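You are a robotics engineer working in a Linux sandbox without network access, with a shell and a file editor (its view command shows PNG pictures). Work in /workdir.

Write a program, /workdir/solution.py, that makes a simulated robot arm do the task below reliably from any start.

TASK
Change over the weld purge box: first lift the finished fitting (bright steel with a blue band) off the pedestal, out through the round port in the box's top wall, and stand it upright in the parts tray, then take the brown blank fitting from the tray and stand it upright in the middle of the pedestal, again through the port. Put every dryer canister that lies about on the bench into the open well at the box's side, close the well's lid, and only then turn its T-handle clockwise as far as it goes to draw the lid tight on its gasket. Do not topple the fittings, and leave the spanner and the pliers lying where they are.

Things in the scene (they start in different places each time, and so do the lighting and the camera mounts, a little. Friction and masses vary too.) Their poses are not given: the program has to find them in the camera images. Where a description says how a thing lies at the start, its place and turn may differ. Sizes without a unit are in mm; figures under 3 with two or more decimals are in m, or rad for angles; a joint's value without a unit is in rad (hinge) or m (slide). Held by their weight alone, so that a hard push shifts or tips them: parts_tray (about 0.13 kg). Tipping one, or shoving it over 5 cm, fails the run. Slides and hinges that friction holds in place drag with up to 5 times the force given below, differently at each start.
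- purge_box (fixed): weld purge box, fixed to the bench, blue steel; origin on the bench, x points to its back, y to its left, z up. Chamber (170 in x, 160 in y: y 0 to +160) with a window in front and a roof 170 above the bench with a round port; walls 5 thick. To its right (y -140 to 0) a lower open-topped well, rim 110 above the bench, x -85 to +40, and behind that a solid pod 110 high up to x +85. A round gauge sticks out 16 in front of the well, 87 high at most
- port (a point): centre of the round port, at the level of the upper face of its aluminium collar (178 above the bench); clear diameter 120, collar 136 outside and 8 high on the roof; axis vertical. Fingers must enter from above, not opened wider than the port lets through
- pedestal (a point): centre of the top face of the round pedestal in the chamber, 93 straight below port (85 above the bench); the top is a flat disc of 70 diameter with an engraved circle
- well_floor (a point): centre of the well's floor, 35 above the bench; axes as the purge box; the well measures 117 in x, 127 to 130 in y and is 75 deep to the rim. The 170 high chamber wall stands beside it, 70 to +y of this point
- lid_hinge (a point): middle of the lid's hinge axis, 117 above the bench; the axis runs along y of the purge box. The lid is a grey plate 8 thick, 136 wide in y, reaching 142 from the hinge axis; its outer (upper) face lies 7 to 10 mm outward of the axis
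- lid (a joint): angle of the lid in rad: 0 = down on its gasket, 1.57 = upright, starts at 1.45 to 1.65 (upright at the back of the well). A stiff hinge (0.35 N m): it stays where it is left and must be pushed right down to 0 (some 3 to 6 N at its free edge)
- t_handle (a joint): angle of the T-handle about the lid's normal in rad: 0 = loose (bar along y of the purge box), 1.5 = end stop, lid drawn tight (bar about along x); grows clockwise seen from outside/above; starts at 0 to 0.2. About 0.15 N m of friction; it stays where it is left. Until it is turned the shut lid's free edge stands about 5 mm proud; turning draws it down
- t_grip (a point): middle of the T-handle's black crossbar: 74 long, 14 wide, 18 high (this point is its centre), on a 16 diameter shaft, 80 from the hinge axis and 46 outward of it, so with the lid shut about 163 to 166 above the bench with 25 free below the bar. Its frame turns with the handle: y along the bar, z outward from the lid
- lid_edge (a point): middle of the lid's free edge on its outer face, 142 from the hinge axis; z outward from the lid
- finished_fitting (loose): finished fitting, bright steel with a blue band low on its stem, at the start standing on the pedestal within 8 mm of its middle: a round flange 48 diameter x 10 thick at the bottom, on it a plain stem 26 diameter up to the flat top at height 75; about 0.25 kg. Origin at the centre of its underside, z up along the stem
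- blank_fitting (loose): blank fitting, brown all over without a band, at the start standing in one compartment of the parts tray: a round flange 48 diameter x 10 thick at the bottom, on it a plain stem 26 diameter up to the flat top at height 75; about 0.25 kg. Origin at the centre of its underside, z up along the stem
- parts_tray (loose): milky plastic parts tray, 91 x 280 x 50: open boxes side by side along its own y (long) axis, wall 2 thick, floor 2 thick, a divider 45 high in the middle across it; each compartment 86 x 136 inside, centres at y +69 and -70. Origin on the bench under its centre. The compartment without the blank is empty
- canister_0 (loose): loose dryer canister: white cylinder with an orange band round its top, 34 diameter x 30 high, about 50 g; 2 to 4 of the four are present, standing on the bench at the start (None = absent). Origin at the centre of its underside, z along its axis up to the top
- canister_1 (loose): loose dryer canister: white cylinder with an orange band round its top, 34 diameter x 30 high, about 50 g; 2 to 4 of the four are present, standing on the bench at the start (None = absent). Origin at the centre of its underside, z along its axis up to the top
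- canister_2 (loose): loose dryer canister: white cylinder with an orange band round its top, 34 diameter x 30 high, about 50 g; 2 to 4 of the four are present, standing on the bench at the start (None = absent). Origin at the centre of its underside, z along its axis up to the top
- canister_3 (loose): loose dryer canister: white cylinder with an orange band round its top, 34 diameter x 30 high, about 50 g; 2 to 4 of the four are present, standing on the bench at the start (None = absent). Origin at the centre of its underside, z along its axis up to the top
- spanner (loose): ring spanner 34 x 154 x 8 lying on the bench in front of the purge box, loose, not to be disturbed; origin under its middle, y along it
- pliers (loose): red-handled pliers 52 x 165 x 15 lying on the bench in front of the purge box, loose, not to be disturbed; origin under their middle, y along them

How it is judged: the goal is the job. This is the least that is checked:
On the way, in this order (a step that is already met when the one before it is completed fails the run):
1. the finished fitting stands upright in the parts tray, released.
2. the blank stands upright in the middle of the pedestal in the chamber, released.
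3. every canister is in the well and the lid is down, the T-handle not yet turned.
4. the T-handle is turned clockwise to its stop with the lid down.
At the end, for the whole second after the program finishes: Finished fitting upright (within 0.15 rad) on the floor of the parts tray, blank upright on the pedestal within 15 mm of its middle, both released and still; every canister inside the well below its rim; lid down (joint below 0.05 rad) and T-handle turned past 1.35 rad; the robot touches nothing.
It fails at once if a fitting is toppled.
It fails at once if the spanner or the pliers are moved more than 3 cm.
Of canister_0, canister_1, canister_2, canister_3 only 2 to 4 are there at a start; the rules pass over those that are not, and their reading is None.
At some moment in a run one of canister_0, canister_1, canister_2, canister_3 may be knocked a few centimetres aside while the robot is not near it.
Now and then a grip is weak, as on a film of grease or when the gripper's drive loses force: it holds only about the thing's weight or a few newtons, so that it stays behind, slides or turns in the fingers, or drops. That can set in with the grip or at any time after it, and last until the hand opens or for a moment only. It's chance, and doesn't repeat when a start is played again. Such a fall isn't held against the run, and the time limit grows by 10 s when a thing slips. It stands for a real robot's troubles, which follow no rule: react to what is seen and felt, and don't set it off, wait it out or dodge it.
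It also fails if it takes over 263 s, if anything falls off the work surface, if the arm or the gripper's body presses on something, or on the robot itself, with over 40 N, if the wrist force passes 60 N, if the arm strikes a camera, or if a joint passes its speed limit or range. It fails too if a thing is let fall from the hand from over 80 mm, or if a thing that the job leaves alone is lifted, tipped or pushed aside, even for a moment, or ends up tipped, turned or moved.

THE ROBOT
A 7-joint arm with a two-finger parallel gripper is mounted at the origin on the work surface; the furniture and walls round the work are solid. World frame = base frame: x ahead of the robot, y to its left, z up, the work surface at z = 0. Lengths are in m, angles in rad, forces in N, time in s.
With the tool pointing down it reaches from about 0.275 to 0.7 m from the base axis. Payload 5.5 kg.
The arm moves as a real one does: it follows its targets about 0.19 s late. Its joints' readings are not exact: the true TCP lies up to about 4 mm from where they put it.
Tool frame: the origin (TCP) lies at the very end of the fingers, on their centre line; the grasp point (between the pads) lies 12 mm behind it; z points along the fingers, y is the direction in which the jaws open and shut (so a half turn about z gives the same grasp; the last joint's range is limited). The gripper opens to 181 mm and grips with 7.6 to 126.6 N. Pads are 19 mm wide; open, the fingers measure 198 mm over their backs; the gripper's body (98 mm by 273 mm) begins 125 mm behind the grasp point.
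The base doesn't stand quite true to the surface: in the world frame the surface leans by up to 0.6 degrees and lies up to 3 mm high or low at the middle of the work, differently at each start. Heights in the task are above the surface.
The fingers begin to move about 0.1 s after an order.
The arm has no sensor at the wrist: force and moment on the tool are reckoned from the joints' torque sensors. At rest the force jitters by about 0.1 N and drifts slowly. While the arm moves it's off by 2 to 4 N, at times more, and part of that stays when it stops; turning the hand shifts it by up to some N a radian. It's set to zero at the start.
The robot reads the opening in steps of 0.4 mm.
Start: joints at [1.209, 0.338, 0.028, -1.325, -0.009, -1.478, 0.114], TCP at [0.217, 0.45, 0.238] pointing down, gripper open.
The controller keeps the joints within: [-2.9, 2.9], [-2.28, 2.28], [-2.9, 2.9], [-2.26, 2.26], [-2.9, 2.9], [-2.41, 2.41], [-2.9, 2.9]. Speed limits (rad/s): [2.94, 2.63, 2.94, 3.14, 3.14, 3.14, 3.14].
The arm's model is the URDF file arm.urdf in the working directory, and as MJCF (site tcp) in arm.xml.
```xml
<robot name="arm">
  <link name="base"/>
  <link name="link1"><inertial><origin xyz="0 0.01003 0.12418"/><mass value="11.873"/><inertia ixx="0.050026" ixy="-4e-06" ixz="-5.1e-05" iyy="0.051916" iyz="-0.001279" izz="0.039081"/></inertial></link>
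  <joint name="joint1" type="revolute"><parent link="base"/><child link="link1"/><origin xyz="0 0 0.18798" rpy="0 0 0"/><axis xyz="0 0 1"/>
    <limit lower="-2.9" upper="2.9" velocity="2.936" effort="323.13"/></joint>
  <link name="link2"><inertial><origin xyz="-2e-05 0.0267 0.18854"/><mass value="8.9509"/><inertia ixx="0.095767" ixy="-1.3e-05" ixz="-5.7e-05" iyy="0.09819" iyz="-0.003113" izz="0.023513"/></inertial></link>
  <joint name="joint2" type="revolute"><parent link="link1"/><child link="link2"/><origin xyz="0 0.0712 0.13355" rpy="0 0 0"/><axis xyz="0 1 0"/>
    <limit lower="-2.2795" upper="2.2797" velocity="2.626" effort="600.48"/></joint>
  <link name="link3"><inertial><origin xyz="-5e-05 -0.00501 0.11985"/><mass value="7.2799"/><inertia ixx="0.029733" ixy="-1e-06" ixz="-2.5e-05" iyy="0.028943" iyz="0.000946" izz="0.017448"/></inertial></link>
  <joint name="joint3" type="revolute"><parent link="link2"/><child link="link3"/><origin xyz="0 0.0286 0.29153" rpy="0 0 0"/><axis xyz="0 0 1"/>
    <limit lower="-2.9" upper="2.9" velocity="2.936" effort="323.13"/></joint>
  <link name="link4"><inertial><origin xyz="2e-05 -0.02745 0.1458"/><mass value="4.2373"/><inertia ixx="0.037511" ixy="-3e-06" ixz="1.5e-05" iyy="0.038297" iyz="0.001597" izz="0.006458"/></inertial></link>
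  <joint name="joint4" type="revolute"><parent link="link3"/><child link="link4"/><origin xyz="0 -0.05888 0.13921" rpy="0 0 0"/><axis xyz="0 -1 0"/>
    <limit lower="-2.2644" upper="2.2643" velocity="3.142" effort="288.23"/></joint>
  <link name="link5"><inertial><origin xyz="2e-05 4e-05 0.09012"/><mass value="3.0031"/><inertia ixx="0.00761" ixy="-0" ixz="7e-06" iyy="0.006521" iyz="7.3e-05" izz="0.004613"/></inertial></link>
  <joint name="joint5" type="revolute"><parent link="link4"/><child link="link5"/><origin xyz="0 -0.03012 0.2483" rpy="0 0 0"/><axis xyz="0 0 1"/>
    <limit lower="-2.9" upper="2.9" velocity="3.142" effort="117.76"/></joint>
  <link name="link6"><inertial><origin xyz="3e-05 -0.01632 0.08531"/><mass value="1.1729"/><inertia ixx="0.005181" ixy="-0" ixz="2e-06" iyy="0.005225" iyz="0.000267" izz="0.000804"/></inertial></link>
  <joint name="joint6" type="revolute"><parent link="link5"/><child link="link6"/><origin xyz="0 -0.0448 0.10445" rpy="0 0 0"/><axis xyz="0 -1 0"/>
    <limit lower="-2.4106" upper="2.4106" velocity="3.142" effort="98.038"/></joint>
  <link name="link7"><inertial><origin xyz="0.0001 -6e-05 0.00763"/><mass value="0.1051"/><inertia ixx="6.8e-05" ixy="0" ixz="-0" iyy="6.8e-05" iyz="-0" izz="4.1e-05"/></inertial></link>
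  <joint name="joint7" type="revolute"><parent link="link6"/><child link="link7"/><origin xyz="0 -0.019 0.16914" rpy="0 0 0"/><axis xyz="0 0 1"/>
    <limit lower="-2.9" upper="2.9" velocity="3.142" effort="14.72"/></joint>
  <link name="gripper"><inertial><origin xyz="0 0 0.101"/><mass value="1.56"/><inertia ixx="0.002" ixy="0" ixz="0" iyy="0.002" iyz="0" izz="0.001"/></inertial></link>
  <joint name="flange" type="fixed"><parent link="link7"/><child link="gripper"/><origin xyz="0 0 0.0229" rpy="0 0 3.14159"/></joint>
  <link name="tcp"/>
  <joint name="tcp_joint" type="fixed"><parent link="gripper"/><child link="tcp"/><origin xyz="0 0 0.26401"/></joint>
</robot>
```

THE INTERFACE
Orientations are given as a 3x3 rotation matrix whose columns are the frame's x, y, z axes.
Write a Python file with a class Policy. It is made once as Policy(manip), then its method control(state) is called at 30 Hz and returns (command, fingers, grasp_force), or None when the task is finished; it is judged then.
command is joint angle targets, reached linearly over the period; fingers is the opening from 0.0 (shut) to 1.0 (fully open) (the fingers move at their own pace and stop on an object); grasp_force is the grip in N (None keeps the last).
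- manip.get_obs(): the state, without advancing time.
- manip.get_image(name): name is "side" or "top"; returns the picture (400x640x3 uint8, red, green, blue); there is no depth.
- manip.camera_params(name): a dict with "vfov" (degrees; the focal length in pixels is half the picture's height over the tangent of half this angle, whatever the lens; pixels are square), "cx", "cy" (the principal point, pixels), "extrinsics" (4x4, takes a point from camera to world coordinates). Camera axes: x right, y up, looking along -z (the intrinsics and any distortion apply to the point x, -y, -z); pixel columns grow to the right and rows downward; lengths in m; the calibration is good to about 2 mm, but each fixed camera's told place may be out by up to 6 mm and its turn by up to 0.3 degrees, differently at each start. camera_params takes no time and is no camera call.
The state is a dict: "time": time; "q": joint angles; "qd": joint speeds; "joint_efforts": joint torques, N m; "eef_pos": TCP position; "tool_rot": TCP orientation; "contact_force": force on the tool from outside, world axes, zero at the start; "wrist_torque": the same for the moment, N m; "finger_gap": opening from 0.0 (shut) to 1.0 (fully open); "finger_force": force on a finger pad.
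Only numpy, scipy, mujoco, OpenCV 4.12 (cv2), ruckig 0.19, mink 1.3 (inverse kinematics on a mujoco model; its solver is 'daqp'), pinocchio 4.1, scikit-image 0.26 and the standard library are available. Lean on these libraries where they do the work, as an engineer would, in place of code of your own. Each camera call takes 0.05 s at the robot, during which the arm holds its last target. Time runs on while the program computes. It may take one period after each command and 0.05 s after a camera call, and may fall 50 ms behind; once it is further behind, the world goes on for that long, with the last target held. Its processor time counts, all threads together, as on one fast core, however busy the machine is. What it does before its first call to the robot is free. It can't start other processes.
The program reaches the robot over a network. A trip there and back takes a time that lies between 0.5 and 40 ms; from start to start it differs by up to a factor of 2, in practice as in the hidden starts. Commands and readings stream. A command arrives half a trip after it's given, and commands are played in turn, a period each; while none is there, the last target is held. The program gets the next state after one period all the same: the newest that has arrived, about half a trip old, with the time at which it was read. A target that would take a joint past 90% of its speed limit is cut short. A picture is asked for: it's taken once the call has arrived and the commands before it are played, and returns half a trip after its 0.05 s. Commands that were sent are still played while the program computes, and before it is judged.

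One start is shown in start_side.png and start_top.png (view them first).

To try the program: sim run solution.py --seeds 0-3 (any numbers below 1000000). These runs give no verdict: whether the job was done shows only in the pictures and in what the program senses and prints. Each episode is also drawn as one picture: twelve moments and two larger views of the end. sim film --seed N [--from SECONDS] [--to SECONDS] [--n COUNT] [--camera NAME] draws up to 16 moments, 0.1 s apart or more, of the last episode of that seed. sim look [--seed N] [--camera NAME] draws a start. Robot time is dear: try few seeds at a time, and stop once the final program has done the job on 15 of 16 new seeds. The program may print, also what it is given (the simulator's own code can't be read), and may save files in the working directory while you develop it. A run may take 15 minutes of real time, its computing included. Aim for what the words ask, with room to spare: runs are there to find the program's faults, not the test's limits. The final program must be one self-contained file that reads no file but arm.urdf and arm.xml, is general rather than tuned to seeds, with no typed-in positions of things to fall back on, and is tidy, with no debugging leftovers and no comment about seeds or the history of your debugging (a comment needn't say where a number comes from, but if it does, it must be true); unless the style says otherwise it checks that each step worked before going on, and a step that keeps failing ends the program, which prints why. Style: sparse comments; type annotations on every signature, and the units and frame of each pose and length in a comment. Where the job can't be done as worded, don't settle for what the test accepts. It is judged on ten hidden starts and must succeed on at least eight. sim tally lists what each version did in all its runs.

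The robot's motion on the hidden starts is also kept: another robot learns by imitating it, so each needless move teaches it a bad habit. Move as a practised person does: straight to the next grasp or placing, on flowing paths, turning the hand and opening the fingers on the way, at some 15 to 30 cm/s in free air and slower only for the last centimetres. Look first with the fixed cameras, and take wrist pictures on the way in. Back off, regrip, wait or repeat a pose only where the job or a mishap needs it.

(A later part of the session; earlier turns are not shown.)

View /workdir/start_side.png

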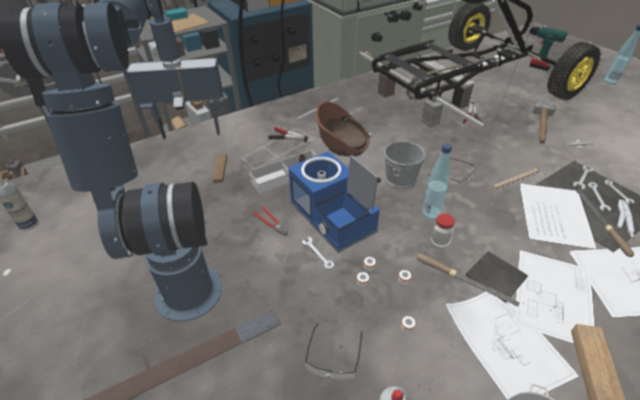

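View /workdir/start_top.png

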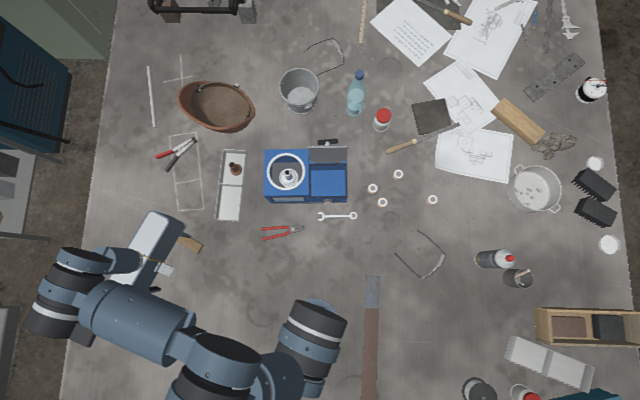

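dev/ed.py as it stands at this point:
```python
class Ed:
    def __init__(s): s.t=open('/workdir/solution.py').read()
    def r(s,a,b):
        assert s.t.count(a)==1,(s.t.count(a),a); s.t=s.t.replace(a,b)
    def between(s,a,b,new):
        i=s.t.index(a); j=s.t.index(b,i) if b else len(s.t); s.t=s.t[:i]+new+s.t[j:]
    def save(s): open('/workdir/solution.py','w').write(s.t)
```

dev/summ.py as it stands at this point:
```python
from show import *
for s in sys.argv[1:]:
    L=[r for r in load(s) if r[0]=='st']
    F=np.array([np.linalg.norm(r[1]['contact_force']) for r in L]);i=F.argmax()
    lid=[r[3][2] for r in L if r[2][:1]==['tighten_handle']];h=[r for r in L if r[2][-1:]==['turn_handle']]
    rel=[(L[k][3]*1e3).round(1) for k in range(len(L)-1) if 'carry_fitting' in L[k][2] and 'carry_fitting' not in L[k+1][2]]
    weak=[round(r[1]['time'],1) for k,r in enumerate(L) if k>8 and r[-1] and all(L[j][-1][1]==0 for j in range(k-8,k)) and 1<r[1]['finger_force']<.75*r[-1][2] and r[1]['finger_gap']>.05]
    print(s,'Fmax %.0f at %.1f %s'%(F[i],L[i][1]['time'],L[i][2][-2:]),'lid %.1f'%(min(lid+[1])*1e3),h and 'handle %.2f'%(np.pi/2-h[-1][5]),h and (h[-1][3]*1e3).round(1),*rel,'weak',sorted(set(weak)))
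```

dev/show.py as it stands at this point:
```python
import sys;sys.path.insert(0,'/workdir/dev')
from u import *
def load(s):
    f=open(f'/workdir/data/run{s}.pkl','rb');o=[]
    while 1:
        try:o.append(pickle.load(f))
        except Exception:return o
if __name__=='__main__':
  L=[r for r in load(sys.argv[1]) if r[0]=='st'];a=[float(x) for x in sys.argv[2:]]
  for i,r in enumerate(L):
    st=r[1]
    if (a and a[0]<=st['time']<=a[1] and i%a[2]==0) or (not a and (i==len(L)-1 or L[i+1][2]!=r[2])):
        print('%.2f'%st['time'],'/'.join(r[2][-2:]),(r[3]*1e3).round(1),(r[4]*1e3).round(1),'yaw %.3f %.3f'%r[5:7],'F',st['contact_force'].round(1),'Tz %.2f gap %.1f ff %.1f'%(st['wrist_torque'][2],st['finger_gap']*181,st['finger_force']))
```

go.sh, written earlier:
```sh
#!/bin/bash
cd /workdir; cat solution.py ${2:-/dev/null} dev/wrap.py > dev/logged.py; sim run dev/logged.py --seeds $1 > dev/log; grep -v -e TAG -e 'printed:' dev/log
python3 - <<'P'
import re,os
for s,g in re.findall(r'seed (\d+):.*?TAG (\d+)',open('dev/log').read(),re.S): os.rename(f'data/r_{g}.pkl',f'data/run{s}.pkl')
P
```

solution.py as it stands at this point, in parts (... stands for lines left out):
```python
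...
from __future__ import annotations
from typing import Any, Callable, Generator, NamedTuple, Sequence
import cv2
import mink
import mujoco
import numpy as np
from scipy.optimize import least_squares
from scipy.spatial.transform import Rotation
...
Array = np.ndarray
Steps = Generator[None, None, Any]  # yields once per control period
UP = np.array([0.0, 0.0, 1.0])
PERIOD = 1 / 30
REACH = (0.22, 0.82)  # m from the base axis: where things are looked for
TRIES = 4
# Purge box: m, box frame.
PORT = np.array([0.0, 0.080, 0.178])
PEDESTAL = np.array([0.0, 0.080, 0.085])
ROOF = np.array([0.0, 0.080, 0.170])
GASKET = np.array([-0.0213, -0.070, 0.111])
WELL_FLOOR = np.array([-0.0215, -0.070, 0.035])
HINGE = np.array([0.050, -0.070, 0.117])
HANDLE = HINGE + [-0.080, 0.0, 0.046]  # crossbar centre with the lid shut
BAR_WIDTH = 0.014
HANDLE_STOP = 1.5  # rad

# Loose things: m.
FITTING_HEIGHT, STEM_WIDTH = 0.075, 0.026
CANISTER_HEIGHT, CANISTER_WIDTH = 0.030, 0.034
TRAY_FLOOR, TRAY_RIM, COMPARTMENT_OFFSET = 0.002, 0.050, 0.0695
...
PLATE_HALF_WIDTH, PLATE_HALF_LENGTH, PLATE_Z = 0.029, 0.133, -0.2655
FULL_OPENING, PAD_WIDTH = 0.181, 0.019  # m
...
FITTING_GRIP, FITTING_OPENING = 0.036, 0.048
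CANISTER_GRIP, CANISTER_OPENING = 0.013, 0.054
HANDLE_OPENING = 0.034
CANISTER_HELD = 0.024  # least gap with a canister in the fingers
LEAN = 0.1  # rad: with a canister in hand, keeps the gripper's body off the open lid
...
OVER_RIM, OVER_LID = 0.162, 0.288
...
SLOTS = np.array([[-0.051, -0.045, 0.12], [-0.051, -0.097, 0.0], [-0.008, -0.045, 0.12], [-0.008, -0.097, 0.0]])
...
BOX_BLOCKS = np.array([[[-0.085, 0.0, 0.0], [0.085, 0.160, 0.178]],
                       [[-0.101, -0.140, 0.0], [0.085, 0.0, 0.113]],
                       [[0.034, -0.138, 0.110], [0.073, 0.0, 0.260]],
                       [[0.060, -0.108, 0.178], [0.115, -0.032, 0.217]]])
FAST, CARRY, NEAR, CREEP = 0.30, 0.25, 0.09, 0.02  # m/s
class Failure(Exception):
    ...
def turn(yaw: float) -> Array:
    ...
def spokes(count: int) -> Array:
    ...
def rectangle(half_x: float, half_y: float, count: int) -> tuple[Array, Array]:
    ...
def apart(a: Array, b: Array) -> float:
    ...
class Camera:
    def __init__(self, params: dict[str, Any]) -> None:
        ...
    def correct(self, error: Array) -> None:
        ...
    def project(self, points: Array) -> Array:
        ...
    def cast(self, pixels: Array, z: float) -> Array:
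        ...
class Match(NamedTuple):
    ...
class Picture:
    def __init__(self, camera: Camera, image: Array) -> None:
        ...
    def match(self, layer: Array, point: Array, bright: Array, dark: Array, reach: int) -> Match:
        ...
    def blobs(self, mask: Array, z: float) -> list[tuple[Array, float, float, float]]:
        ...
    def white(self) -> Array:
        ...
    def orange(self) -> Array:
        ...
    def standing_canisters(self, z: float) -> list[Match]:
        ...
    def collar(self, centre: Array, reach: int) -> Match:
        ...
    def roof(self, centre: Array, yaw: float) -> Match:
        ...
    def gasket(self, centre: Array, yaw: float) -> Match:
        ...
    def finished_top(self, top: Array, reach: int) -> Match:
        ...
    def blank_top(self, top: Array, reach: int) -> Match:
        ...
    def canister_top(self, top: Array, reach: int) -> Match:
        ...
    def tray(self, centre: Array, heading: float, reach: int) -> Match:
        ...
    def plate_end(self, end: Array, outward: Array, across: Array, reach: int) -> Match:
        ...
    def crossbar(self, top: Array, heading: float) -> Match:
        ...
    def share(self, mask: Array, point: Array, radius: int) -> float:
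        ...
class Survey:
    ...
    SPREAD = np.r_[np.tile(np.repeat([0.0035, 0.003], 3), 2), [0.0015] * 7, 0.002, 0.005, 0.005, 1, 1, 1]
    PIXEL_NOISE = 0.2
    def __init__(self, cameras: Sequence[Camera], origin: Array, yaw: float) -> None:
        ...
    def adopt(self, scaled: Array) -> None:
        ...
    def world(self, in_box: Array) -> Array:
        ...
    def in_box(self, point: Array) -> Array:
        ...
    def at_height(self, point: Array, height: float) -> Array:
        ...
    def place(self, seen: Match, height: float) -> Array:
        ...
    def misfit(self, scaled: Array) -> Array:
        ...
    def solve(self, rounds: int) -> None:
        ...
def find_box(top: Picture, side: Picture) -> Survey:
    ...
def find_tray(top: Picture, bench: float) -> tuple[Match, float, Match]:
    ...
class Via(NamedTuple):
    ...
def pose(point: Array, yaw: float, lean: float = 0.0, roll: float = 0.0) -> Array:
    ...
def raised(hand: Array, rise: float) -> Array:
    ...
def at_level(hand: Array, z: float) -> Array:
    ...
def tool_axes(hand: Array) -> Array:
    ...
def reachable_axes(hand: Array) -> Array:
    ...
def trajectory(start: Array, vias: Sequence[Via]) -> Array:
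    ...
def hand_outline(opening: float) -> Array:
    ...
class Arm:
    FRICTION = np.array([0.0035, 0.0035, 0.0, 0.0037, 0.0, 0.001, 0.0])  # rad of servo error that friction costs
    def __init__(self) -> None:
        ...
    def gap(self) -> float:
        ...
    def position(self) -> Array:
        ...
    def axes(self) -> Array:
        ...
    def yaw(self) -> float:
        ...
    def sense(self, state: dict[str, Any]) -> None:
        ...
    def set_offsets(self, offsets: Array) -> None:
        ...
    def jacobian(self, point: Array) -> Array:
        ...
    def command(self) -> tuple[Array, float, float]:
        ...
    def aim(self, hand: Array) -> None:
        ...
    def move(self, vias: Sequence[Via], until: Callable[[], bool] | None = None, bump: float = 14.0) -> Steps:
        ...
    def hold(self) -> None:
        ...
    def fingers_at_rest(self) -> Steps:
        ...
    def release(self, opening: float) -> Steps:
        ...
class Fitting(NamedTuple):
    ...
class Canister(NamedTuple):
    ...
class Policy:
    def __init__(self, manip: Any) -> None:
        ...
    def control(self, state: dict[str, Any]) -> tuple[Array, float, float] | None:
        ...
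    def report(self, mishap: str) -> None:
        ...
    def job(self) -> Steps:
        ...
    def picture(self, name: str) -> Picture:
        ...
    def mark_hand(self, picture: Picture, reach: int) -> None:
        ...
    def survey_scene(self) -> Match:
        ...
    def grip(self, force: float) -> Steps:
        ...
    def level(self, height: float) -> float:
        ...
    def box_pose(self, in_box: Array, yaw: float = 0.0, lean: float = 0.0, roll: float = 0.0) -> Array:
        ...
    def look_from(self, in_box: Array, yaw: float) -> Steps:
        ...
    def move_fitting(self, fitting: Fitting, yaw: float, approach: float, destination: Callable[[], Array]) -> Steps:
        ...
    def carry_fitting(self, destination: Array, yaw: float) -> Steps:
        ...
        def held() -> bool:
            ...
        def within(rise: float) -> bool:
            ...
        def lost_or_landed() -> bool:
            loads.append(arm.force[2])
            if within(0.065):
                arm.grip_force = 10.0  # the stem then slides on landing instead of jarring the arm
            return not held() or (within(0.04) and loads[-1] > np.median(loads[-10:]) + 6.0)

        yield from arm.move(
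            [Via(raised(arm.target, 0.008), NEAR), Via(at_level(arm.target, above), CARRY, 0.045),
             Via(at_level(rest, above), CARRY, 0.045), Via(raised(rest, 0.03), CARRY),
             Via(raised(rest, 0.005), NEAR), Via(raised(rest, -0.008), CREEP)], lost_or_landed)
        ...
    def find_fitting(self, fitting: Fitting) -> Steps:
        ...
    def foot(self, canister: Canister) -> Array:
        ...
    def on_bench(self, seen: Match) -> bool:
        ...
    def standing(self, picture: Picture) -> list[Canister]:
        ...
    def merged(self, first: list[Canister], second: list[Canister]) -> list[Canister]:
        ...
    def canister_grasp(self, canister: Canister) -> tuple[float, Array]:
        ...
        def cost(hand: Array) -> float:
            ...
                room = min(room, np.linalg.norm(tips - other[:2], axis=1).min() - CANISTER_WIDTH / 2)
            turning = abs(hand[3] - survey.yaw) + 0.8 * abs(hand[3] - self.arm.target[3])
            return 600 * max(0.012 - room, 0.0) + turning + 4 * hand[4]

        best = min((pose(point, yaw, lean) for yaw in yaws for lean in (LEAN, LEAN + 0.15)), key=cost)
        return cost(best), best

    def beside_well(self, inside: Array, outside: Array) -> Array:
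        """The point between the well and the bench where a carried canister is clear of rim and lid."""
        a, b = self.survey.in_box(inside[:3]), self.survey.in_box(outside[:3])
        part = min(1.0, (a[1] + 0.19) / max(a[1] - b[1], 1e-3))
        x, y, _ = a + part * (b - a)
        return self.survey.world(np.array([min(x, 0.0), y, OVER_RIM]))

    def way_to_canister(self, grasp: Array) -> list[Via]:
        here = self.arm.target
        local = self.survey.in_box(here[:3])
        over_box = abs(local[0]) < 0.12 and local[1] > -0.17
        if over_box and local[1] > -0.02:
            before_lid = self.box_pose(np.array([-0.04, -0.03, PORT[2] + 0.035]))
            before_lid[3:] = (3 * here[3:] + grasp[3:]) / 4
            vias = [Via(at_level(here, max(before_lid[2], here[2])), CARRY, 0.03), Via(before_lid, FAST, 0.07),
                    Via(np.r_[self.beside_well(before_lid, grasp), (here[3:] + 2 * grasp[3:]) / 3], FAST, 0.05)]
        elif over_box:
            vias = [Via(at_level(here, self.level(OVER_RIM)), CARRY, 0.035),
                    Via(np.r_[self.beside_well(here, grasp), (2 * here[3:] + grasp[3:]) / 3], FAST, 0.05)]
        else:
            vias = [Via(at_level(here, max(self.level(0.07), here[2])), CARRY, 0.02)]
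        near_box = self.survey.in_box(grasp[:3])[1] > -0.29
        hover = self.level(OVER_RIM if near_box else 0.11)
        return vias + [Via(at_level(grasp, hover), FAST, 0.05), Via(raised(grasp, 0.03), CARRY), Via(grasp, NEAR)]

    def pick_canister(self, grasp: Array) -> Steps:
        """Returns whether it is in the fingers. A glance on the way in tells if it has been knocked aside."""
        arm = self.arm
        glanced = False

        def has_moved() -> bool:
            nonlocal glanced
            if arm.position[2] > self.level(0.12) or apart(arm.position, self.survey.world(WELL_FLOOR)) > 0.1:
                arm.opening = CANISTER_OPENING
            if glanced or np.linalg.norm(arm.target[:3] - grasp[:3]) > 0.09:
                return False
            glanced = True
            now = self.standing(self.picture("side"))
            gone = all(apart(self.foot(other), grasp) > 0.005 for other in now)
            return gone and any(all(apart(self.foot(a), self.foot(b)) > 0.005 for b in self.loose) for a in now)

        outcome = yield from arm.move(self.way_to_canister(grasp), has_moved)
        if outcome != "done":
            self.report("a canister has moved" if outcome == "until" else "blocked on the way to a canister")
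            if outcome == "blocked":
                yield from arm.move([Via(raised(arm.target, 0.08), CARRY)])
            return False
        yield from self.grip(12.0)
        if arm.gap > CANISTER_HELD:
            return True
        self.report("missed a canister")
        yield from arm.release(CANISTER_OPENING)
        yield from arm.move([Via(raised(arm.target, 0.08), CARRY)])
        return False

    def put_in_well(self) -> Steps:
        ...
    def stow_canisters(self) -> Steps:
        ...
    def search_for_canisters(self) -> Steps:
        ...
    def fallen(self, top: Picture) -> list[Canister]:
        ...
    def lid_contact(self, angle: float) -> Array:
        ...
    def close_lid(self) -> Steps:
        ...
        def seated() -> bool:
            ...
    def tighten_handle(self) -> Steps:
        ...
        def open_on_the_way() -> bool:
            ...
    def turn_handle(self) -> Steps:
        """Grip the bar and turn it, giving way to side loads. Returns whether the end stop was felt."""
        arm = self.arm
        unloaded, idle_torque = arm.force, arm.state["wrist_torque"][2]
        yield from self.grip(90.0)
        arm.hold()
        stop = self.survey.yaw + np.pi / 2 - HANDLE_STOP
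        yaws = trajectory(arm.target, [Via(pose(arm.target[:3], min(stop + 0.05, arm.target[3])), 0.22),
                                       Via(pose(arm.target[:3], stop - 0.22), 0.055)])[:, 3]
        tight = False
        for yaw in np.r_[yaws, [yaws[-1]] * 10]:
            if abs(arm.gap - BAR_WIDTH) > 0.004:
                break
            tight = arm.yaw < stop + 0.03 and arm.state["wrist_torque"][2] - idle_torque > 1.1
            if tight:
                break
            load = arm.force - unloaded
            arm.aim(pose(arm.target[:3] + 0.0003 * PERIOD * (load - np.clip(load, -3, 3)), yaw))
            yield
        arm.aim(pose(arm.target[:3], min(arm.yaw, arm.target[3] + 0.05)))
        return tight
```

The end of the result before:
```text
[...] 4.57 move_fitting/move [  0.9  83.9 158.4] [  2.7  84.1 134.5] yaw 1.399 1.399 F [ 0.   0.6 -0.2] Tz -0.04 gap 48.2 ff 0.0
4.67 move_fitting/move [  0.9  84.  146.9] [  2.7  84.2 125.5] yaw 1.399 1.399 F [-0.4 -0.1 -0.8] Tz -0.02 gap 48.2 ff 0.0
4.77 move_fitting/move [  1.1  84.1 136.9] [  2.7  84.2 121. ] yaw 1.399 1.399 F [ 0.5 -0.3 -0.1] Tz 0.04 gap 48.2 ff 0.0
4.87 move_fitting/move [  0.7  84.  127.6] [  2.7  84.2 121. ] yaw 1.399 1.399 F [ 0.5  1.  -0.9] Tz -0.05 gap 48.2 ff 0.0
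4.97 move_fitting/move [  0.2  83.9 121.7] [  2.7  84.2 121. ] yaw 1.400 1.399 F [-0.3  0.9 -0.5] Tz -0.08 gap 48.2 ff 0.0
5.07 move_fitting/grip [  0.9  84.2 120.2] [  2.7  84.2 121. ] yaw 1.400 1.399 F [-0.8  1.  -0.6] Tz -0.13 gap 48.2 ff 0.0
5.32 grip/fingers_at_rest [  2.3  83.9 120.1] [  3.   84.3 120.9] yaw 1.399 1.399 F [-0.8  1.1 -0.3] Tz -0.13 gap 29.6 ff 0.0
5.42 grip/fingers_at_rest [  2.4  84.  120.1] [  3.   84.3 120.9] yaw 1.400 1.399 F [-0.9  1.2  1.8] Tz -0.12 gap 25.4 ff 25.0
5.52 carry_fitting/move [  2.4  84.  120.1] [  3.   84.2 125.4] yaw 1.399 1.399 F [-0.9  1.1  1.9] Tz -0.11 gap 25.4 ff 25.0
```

```bash
cd /workdir/dev; python3 - <<'E'
from ed import Ed
e=Ed()
e.r('''        unloaded, idle_torque = arm.force, arm.state["wrist_torque"][2]\n''','''        unloaded = arm.force\n''')
e.r('''        tight = False
''','''        tight = False
        free_torque = arm.state["wrist_torque"][2]
''')
e.r('''            tight = arm.yaw < stop + 0.03 and arm.state["wrist_torque"][2] - idle_torque > 1.1
''','''            torque = arm.state["wrist_torque"][2]
            if arm.yaw > stop + 0.1:
                free_torque = torque  # the reading drifts as the hand turns
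            tight = arm.yaw < stop + 0.03 and torque > free_torque + 0.6
''')
e.r("-0.008), CREEP)], lost_or_landed","-0.010), CREEP)], lost_or_landed")
e.r("HINGE + [-0.080, 0.0, 0.046]","HINGE + [-0.080, 0.0, 0.047]")
e.between("    def beside_well","    def pick_canister",'''    def beside_well(self, inside: Array, outside: Array) -> Array:
        """The point between the well and the bench where a carried canister is clear of rim and lid."""
        clear = -0.19  # m, box y
        a, b = self.survey.in_box(inside[:3]), self.survey.in_box(outside[:3])
        x, y, _ = a + (b - a) * min(1.0, (a[1] - clear) / max(a[1] - b[1], 1e-3))
        return self.survey.world(np.array([x, y, OVER_RIM] if x < 0 else [0.0, clear, OVER_RIM]))

    def hover(self, hand: Array) -> Array:
        """The pose above `hand` from which the gripper's body can swing without meeting the lid."""
        near_lid = self.survey.in_box(hand[:3])[1] > -0.30
        return at_level(hand, self.level(OVER_RIM if near_lid else 0.11))

    def way_to_canister(self, grasp: Array) -> list[Via]:
        here = self.arm.target
        descent = [Via(raised(grasp, 0.03), CARRY), Via(grasp, NEAR)]
        if apart(here, grasp) < 0.02 and abs(here[3] - grasp[3]) < 0.2:
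            return descent
        x, y, _ = self.survey.in_box(here[:3])
        if abs(x) < 0.12 and y > -0.02:
            before_lid = self.box_pose(np.array([-0.04, -0.03, PORT[2] + 0.035]))
            before_lid[3:] = (3 * here[3:] + grasp[3:]) / 4
            vias = [Via(at_level(here, max(before_lid[2], here[2])), CARRY, 0.03), Via(before_lid, FAST, 0.07),
                    Via(np.r_[self.beside_well(before_lid, grasp), (here[3:] + 2 * grasp[3:]) / 3], FAST, 0.05)]
        else:
            vias = [Via(self.hover(here), CARRY, 0.035)]
            if abs(x) < 0.09 and y > -0.15:
                vias += [Via(np.r_[self.beside_well(here, grasp), (2 * here[3:] + grasp[3:]) / 3], FAST, 0.05)]
        return vias + [Via(self.hover(grasp), FAST, 0.05)] + descent

''')
e.save()
E
cat > inj.py <<'E'


class Policy(Policy):
    n=0;k=0;h=0
    def carry_fitting(s,d,yaw):
        s.k+=1;arm=s.arm
        if s.k in(1,3):
            d=d+[.009,.006,0]
            g=super().carry_fitting(d,yaw)
            for _ in g:
                if apart(arm.position,d)<.01 and arm.position[2]<d[2]+.06:
                    arm.hold();arm.opening=.04
                    for _ in range(10): yield
                    return False
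                yield
        return (yield from super().carry_fitting(d,yaw))
    def put_in_well(s):
        s.n+=1;arm=s.arm
        if s.n==1:
            t=raised(arm.target,.06);t[3]+=.5;t[4]=.95;t[1]-=.05
            yield from arm.move([Via(raised(arm.target,.06),CARRY),Via(t,FAST)]);yield from arm.release(.054)
            t=raised(t,.06);t[4]=.1
            yield from arm.move([Via(t,FAST)]);return False
        if s.n==2:
            keep=s.free_slots;s.free_slots=[np.array([-.04,-.085,0])]
            yield from super().put_in_well();s.free_slots=keep
            yield from arm.move([Via(raised(arm.target,.07),NEAR)]);return False
        return (yield from super().put_in_well())
    def turn_handle(s):
        s.h+=1
        if s.h==1:
            for _ in super().turn_handle():
                if s.arm.yaw-s.survey.yaw<1.0: s.arm.grip_force=7.6
                yield
            return False
        return (yield from super().turn_handle())
    def search_for_canisters(s):
        yield from super().search_for_canisters();print([(s.foot(c).round(3),c.heading) for c in s.loose],s.free_slots)
    def find_fitting(s,f):
        r=yield from super().find_fitting(f);print(r.top[2:],r.floor);return r
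E
cd ..; dev/go.sh 12 dev/inj.py; python3 dev/summ.py 12;  python3 dev/show.py 12 | tail -32; cd dev; python3 - <<'E'
from show import *
R=load(12);o=[];last=None
for r in R:
    if r[0]=='st':last=r[2]
    if r[0]=='im' and r[1]=='top' and last and 'look_from' in last:o.append(cv2.resize(r[3][110:290,170:470,::-1],None,fx=3,fy=3,interpolation=cv2.INTER_CUBIC))
if len(o)%2:o.append(o[0]*0)
cv2.imwrite('/workdir/pics/z.png',np.vstack([np.hstack(o[i:i+2]) for i in range(0,len(o),2)]))
E
```

View /workdir/pics/z.png

```text
seed 12: ran (73.73 s, 0.09 s of it while the program computed)
  peaks (forces smoothed over 0.04 s; joint_speed as a share of its limit): {'wrist_N': 41.67, 'joint_speed': 0.89}
    6.0 s: the finished fitting is not in the fingers
    (array([0.4369037 , 0.44507904, 0.07598799]), 3.0891709327697754, 1.0) 0.002
    22.3 s: the blank is not in the fingers
    (array([0.51827201, 0.23480495, 0.16061425]), 1.9025800228118896, 1.0) 0.085
    44.6 s: looking for a missing canister
    [(array([ 0.664, -0.365,  0.004]), None), (array([ 0.537, -0.304,  0.004]), None)] [array([-0.051, -0.045,  0.12 ]), array([-0.008, -0.045,  0.12 ]), array([-0.008, -0.097,  0.   ]), array([-0.051, -0.097,  0.   ])]
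    70.3 s: the T-handle did not reach its stop
    Changeover complete.
seed 12 drawn, picture: /workdir/pics/film_29_12.png
1 run
12 Fmax 57 at 54.1 ['pick_canister', 'move'] lid 121.8 handle 1.56 [-33.7 -67.6 161.7] [-87.8 280.8  55.4] [-96.5 273.3  38.2] [  8.8  85.4 140.5] [ -0.2  79.8 120.9] weak [68.3]
34.73 grip/fingers_at_rest [ -32.8 -449.4   12.5] [ -32.2 -449.4   13. ] yaw -0.002 -0.001 F [-0.8  2.1  2.2] Tz 0.23 gap 33.0 ff 12.0
36.52 put_in_well/move [ -29.7 -501.3   73.2] [ -28.4 -499.7   72.7] yaw 0.498 0.499 F [-0.2  1.3 -0.6] Tz -0.22 gap 33.0 ff 12.0
36.73 put_in_well/release [ -28.1 -500.5   74.6] [ -28.4 -499.7   72.7] yaw 0.506 0.499 F [ 0.   1.1 -0.1] Tz -0.24 gap 36.4 ff 0.0
38.12 put_in_well/move [ -26.2 -498.   133.1] [ -28.3 -500.   132.7] yaw 0.503 0.499 F [-0.9  1.9 -0.8] Tz 0.14 gap 53.9 ff 0.0
39.82 pick_canister/move [ -12.3 -487.5   12.6] [ -10.2 -487.3   13. ] yaw -0.000 0.000 F [-1.2  2.5 -0.4] Tz 0.36 gap 53.9 ff 0.0
39.88 pick_canister/grip [ -11.8 -487.9   12.7] [ -10.2 -487.3   13. ] yaw -0.000 0.000 F [-0.9  2.3 -0.3] Tz 0.28 gap 53.9 ff 0.0
40.20 grip/fingers_at_rest [ -11.3 -487.7   12.8] [ -10.5 -487.2   13.2] yaw -0.002 -0.000 F [-1.5  1.8  1.9] Tz 0.30 gap 33.0 ff 12.0
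43.13 put_in_well/move [-41.5 -86.2  50.6] [-40. -85.  50.] yaw -0.002 0.000 F [-0.7  2.1 -1.8] Tz 0.22 gap 33.0 ff 12.0
43.17 put_in_well/put_in_well [-41.3 -85.9  50. ] [-40. -85.  50.] yaw -0.001 0.000 F [-0.9  1.8 -1.9] Tz 0.24 gap 33.0 ff 12.0
44.43 put_in_well/move [-38.4 -85.  121.4] [-39.9 -85.4 120. ] yaw -0.000 0.000 F [-1.1  1.3 -0.7] Tz 0.25 gap 39.1 ff 0.0
46.83 look_from/move [-59.9 197.3 287.3] [-60. 200. 288.] yaw 0.006 0.000 F [-1.   3.3 -0.8] Tz 0.37 gap 39.1 ff 0.0
50.43 pick_canister/move [  69.6 -451.1   12.7] [  71.5 -452.1   13. ] yaw -0.000 0.000 F [-1.3  2.6  0.4] Tz 0.34 gap 53.9 ff 0.0
50.50 pick_canister/grip [  70.1 -451.4   12.3] [  71.5 -452.1   13. ] yaw -0.000 0.000 F [-1.1  2.4  0.3] Tz 0.31 gap 53.9 ff 0.0
50.83 grip/fingers_at_rest [  70.5 -452.    12.4] [  71.  -452.2   13. ] yaw 0.000 -0.000 F [-1.1  2.4 -0. ] Tz 0.36 gap 33.0 ff 12.0
54.02 put_in_well/move [-51.2 -45.7  65.2] [-51.  -45.   56.2] yaw -0.001 0.000 F [-1.8  3.2  9.7] Tz 0.19 gap 33.0 ff 18.4
54.06 put_in_well/put_in_well [-50.9 -45.5  64.1] [-50.9 -45.5  64.1] yaw -0.001 0.000 F [-7.7  7.1 36.6] Tz 0.41 gap 33.0 ff 34.6
57.43 pick_canister/move [ 201.7 -503.5   15.7] [ 202.8 -503.6   13. ] yaw -0.001 0.000 F [-0.5  1.6  0.1] Tz 0.15 gap 53.9 ff 0.0
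57.50 pick_canister/grip [ 201.7 -503.6   13.6] [ 202.8 -503.6   13. ] yaw -0.001 0.000 F [-0.2  1.5  0.1] Tz 0.11 gap 53.9 ff 0.0
57.83 grip/fingers_at_rest [ 202.3 -504.    13. ] [ 202.5 -503.7   13. ] yaw -0.000 -0.000 F [-0.9  1.8  3.3] Tz 0.14 gap 33.0 ff 12.0
61.59 put_in_well/move [ -8.7 -44.8  54.9] [ -8. -45.  53.] yaw 0.001 0.000 F [ 0.2  1.4 -1.2] Tz 0.04 gap 33.0 ff 12.0
61.62 put_in_well/put_in_well [ -8.7 -44.9  54.1] [ -8. -45.  53.] yaw 0.001 0.000 F [-0.1  1.6 -0.9] Tz 0.09 gap 33.0 ff 12.0
65.88 close_lid/move [-66.8 -67.2 124.7] [-66.8 -69.9 116.7] yaw 1.573 1.571 F [-5.3  1.7  8.3] Tz 0.18 gap 0.4 ff 3.4
67.15 tighten_handle/move [-31.2 -70.  161.7] [-30. -70. 160.] yaw 1.471 1.471 F [-1.4 -1.4  0.5] Tz 0.31 gap 34.1 ff 0.0
70.04 tighten_handle/turn_handle [-33.8 -69.4 158.6] [-34.1 -67.4 161.9] yaw -0.148 -0.149 F [-6.3  6.9 -1.4] Tz 0.77 gap 17.4 ff 10.3
70.24 tighten_handle/release [-33.7 -69.3 158.6] [-34.1 -67.4 161.9] yaw -0.153 -0.149 F [-1.5  2.1 -0.3] Tz 0.47 gap 20.9 ff 0.0
70.74 tighten_handle/move [-33.1 -67.4 161.8] [-34.1 -67.4 161.9] yaw -0.021 0.027 F [-0.7  1.6 -1. ] Tz 0.26 gap 34.1 ff 0.0
70.81 turn_handle/grip [-33.2 -67.4 161.7] [-34.1 -67.4 161.9] yaw -0.001 0.027 F [-0.8  1.6 -1.1] Tz 0.26 gap 34.1 ff 0.0
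71.13 grip/fingers_at_rest [-33.8 -67.5 161.5] [-34.2 -67.4 161.9] yaw 0.025 0.027 F [ 0.2  0.4 -2.5] Tz 0.36 gap 13.3 ff 89.4
71.43 turn_handle/turn_handle [-33.7 -67.6 161.7] [-33.8 -67.5 161.5] yaw 0.010 -0.056 F [ 1.5  4.9 -4. ] Tz 0.92 gap 13.3 ff 89.9
71.63 tighten_handle/release [-33.8 -67.6 161.7] [-33.8 -67.5 161.5] yaw -0.019 -0.006 F [ 0.4 -0.1 -2.3] Tz 0.34 gap 17.1 ff 0.9
72.37 tighten_handle/move [-32.  -67.2 219.5] [-33.7 -67.8 221.5] yaw -0.006 -0.006 F [-1.9  2.   0.6] Tz 0.49 gap 34.1 ff 0.0
72.40  [-32.3 -67.3 220.3] [-33.7 -67.8 221.5] yaw -0.006 -0.006 F [-1.9  1.7 -0. ] Tz 0.45 gap 34.1 ff 0.0
```

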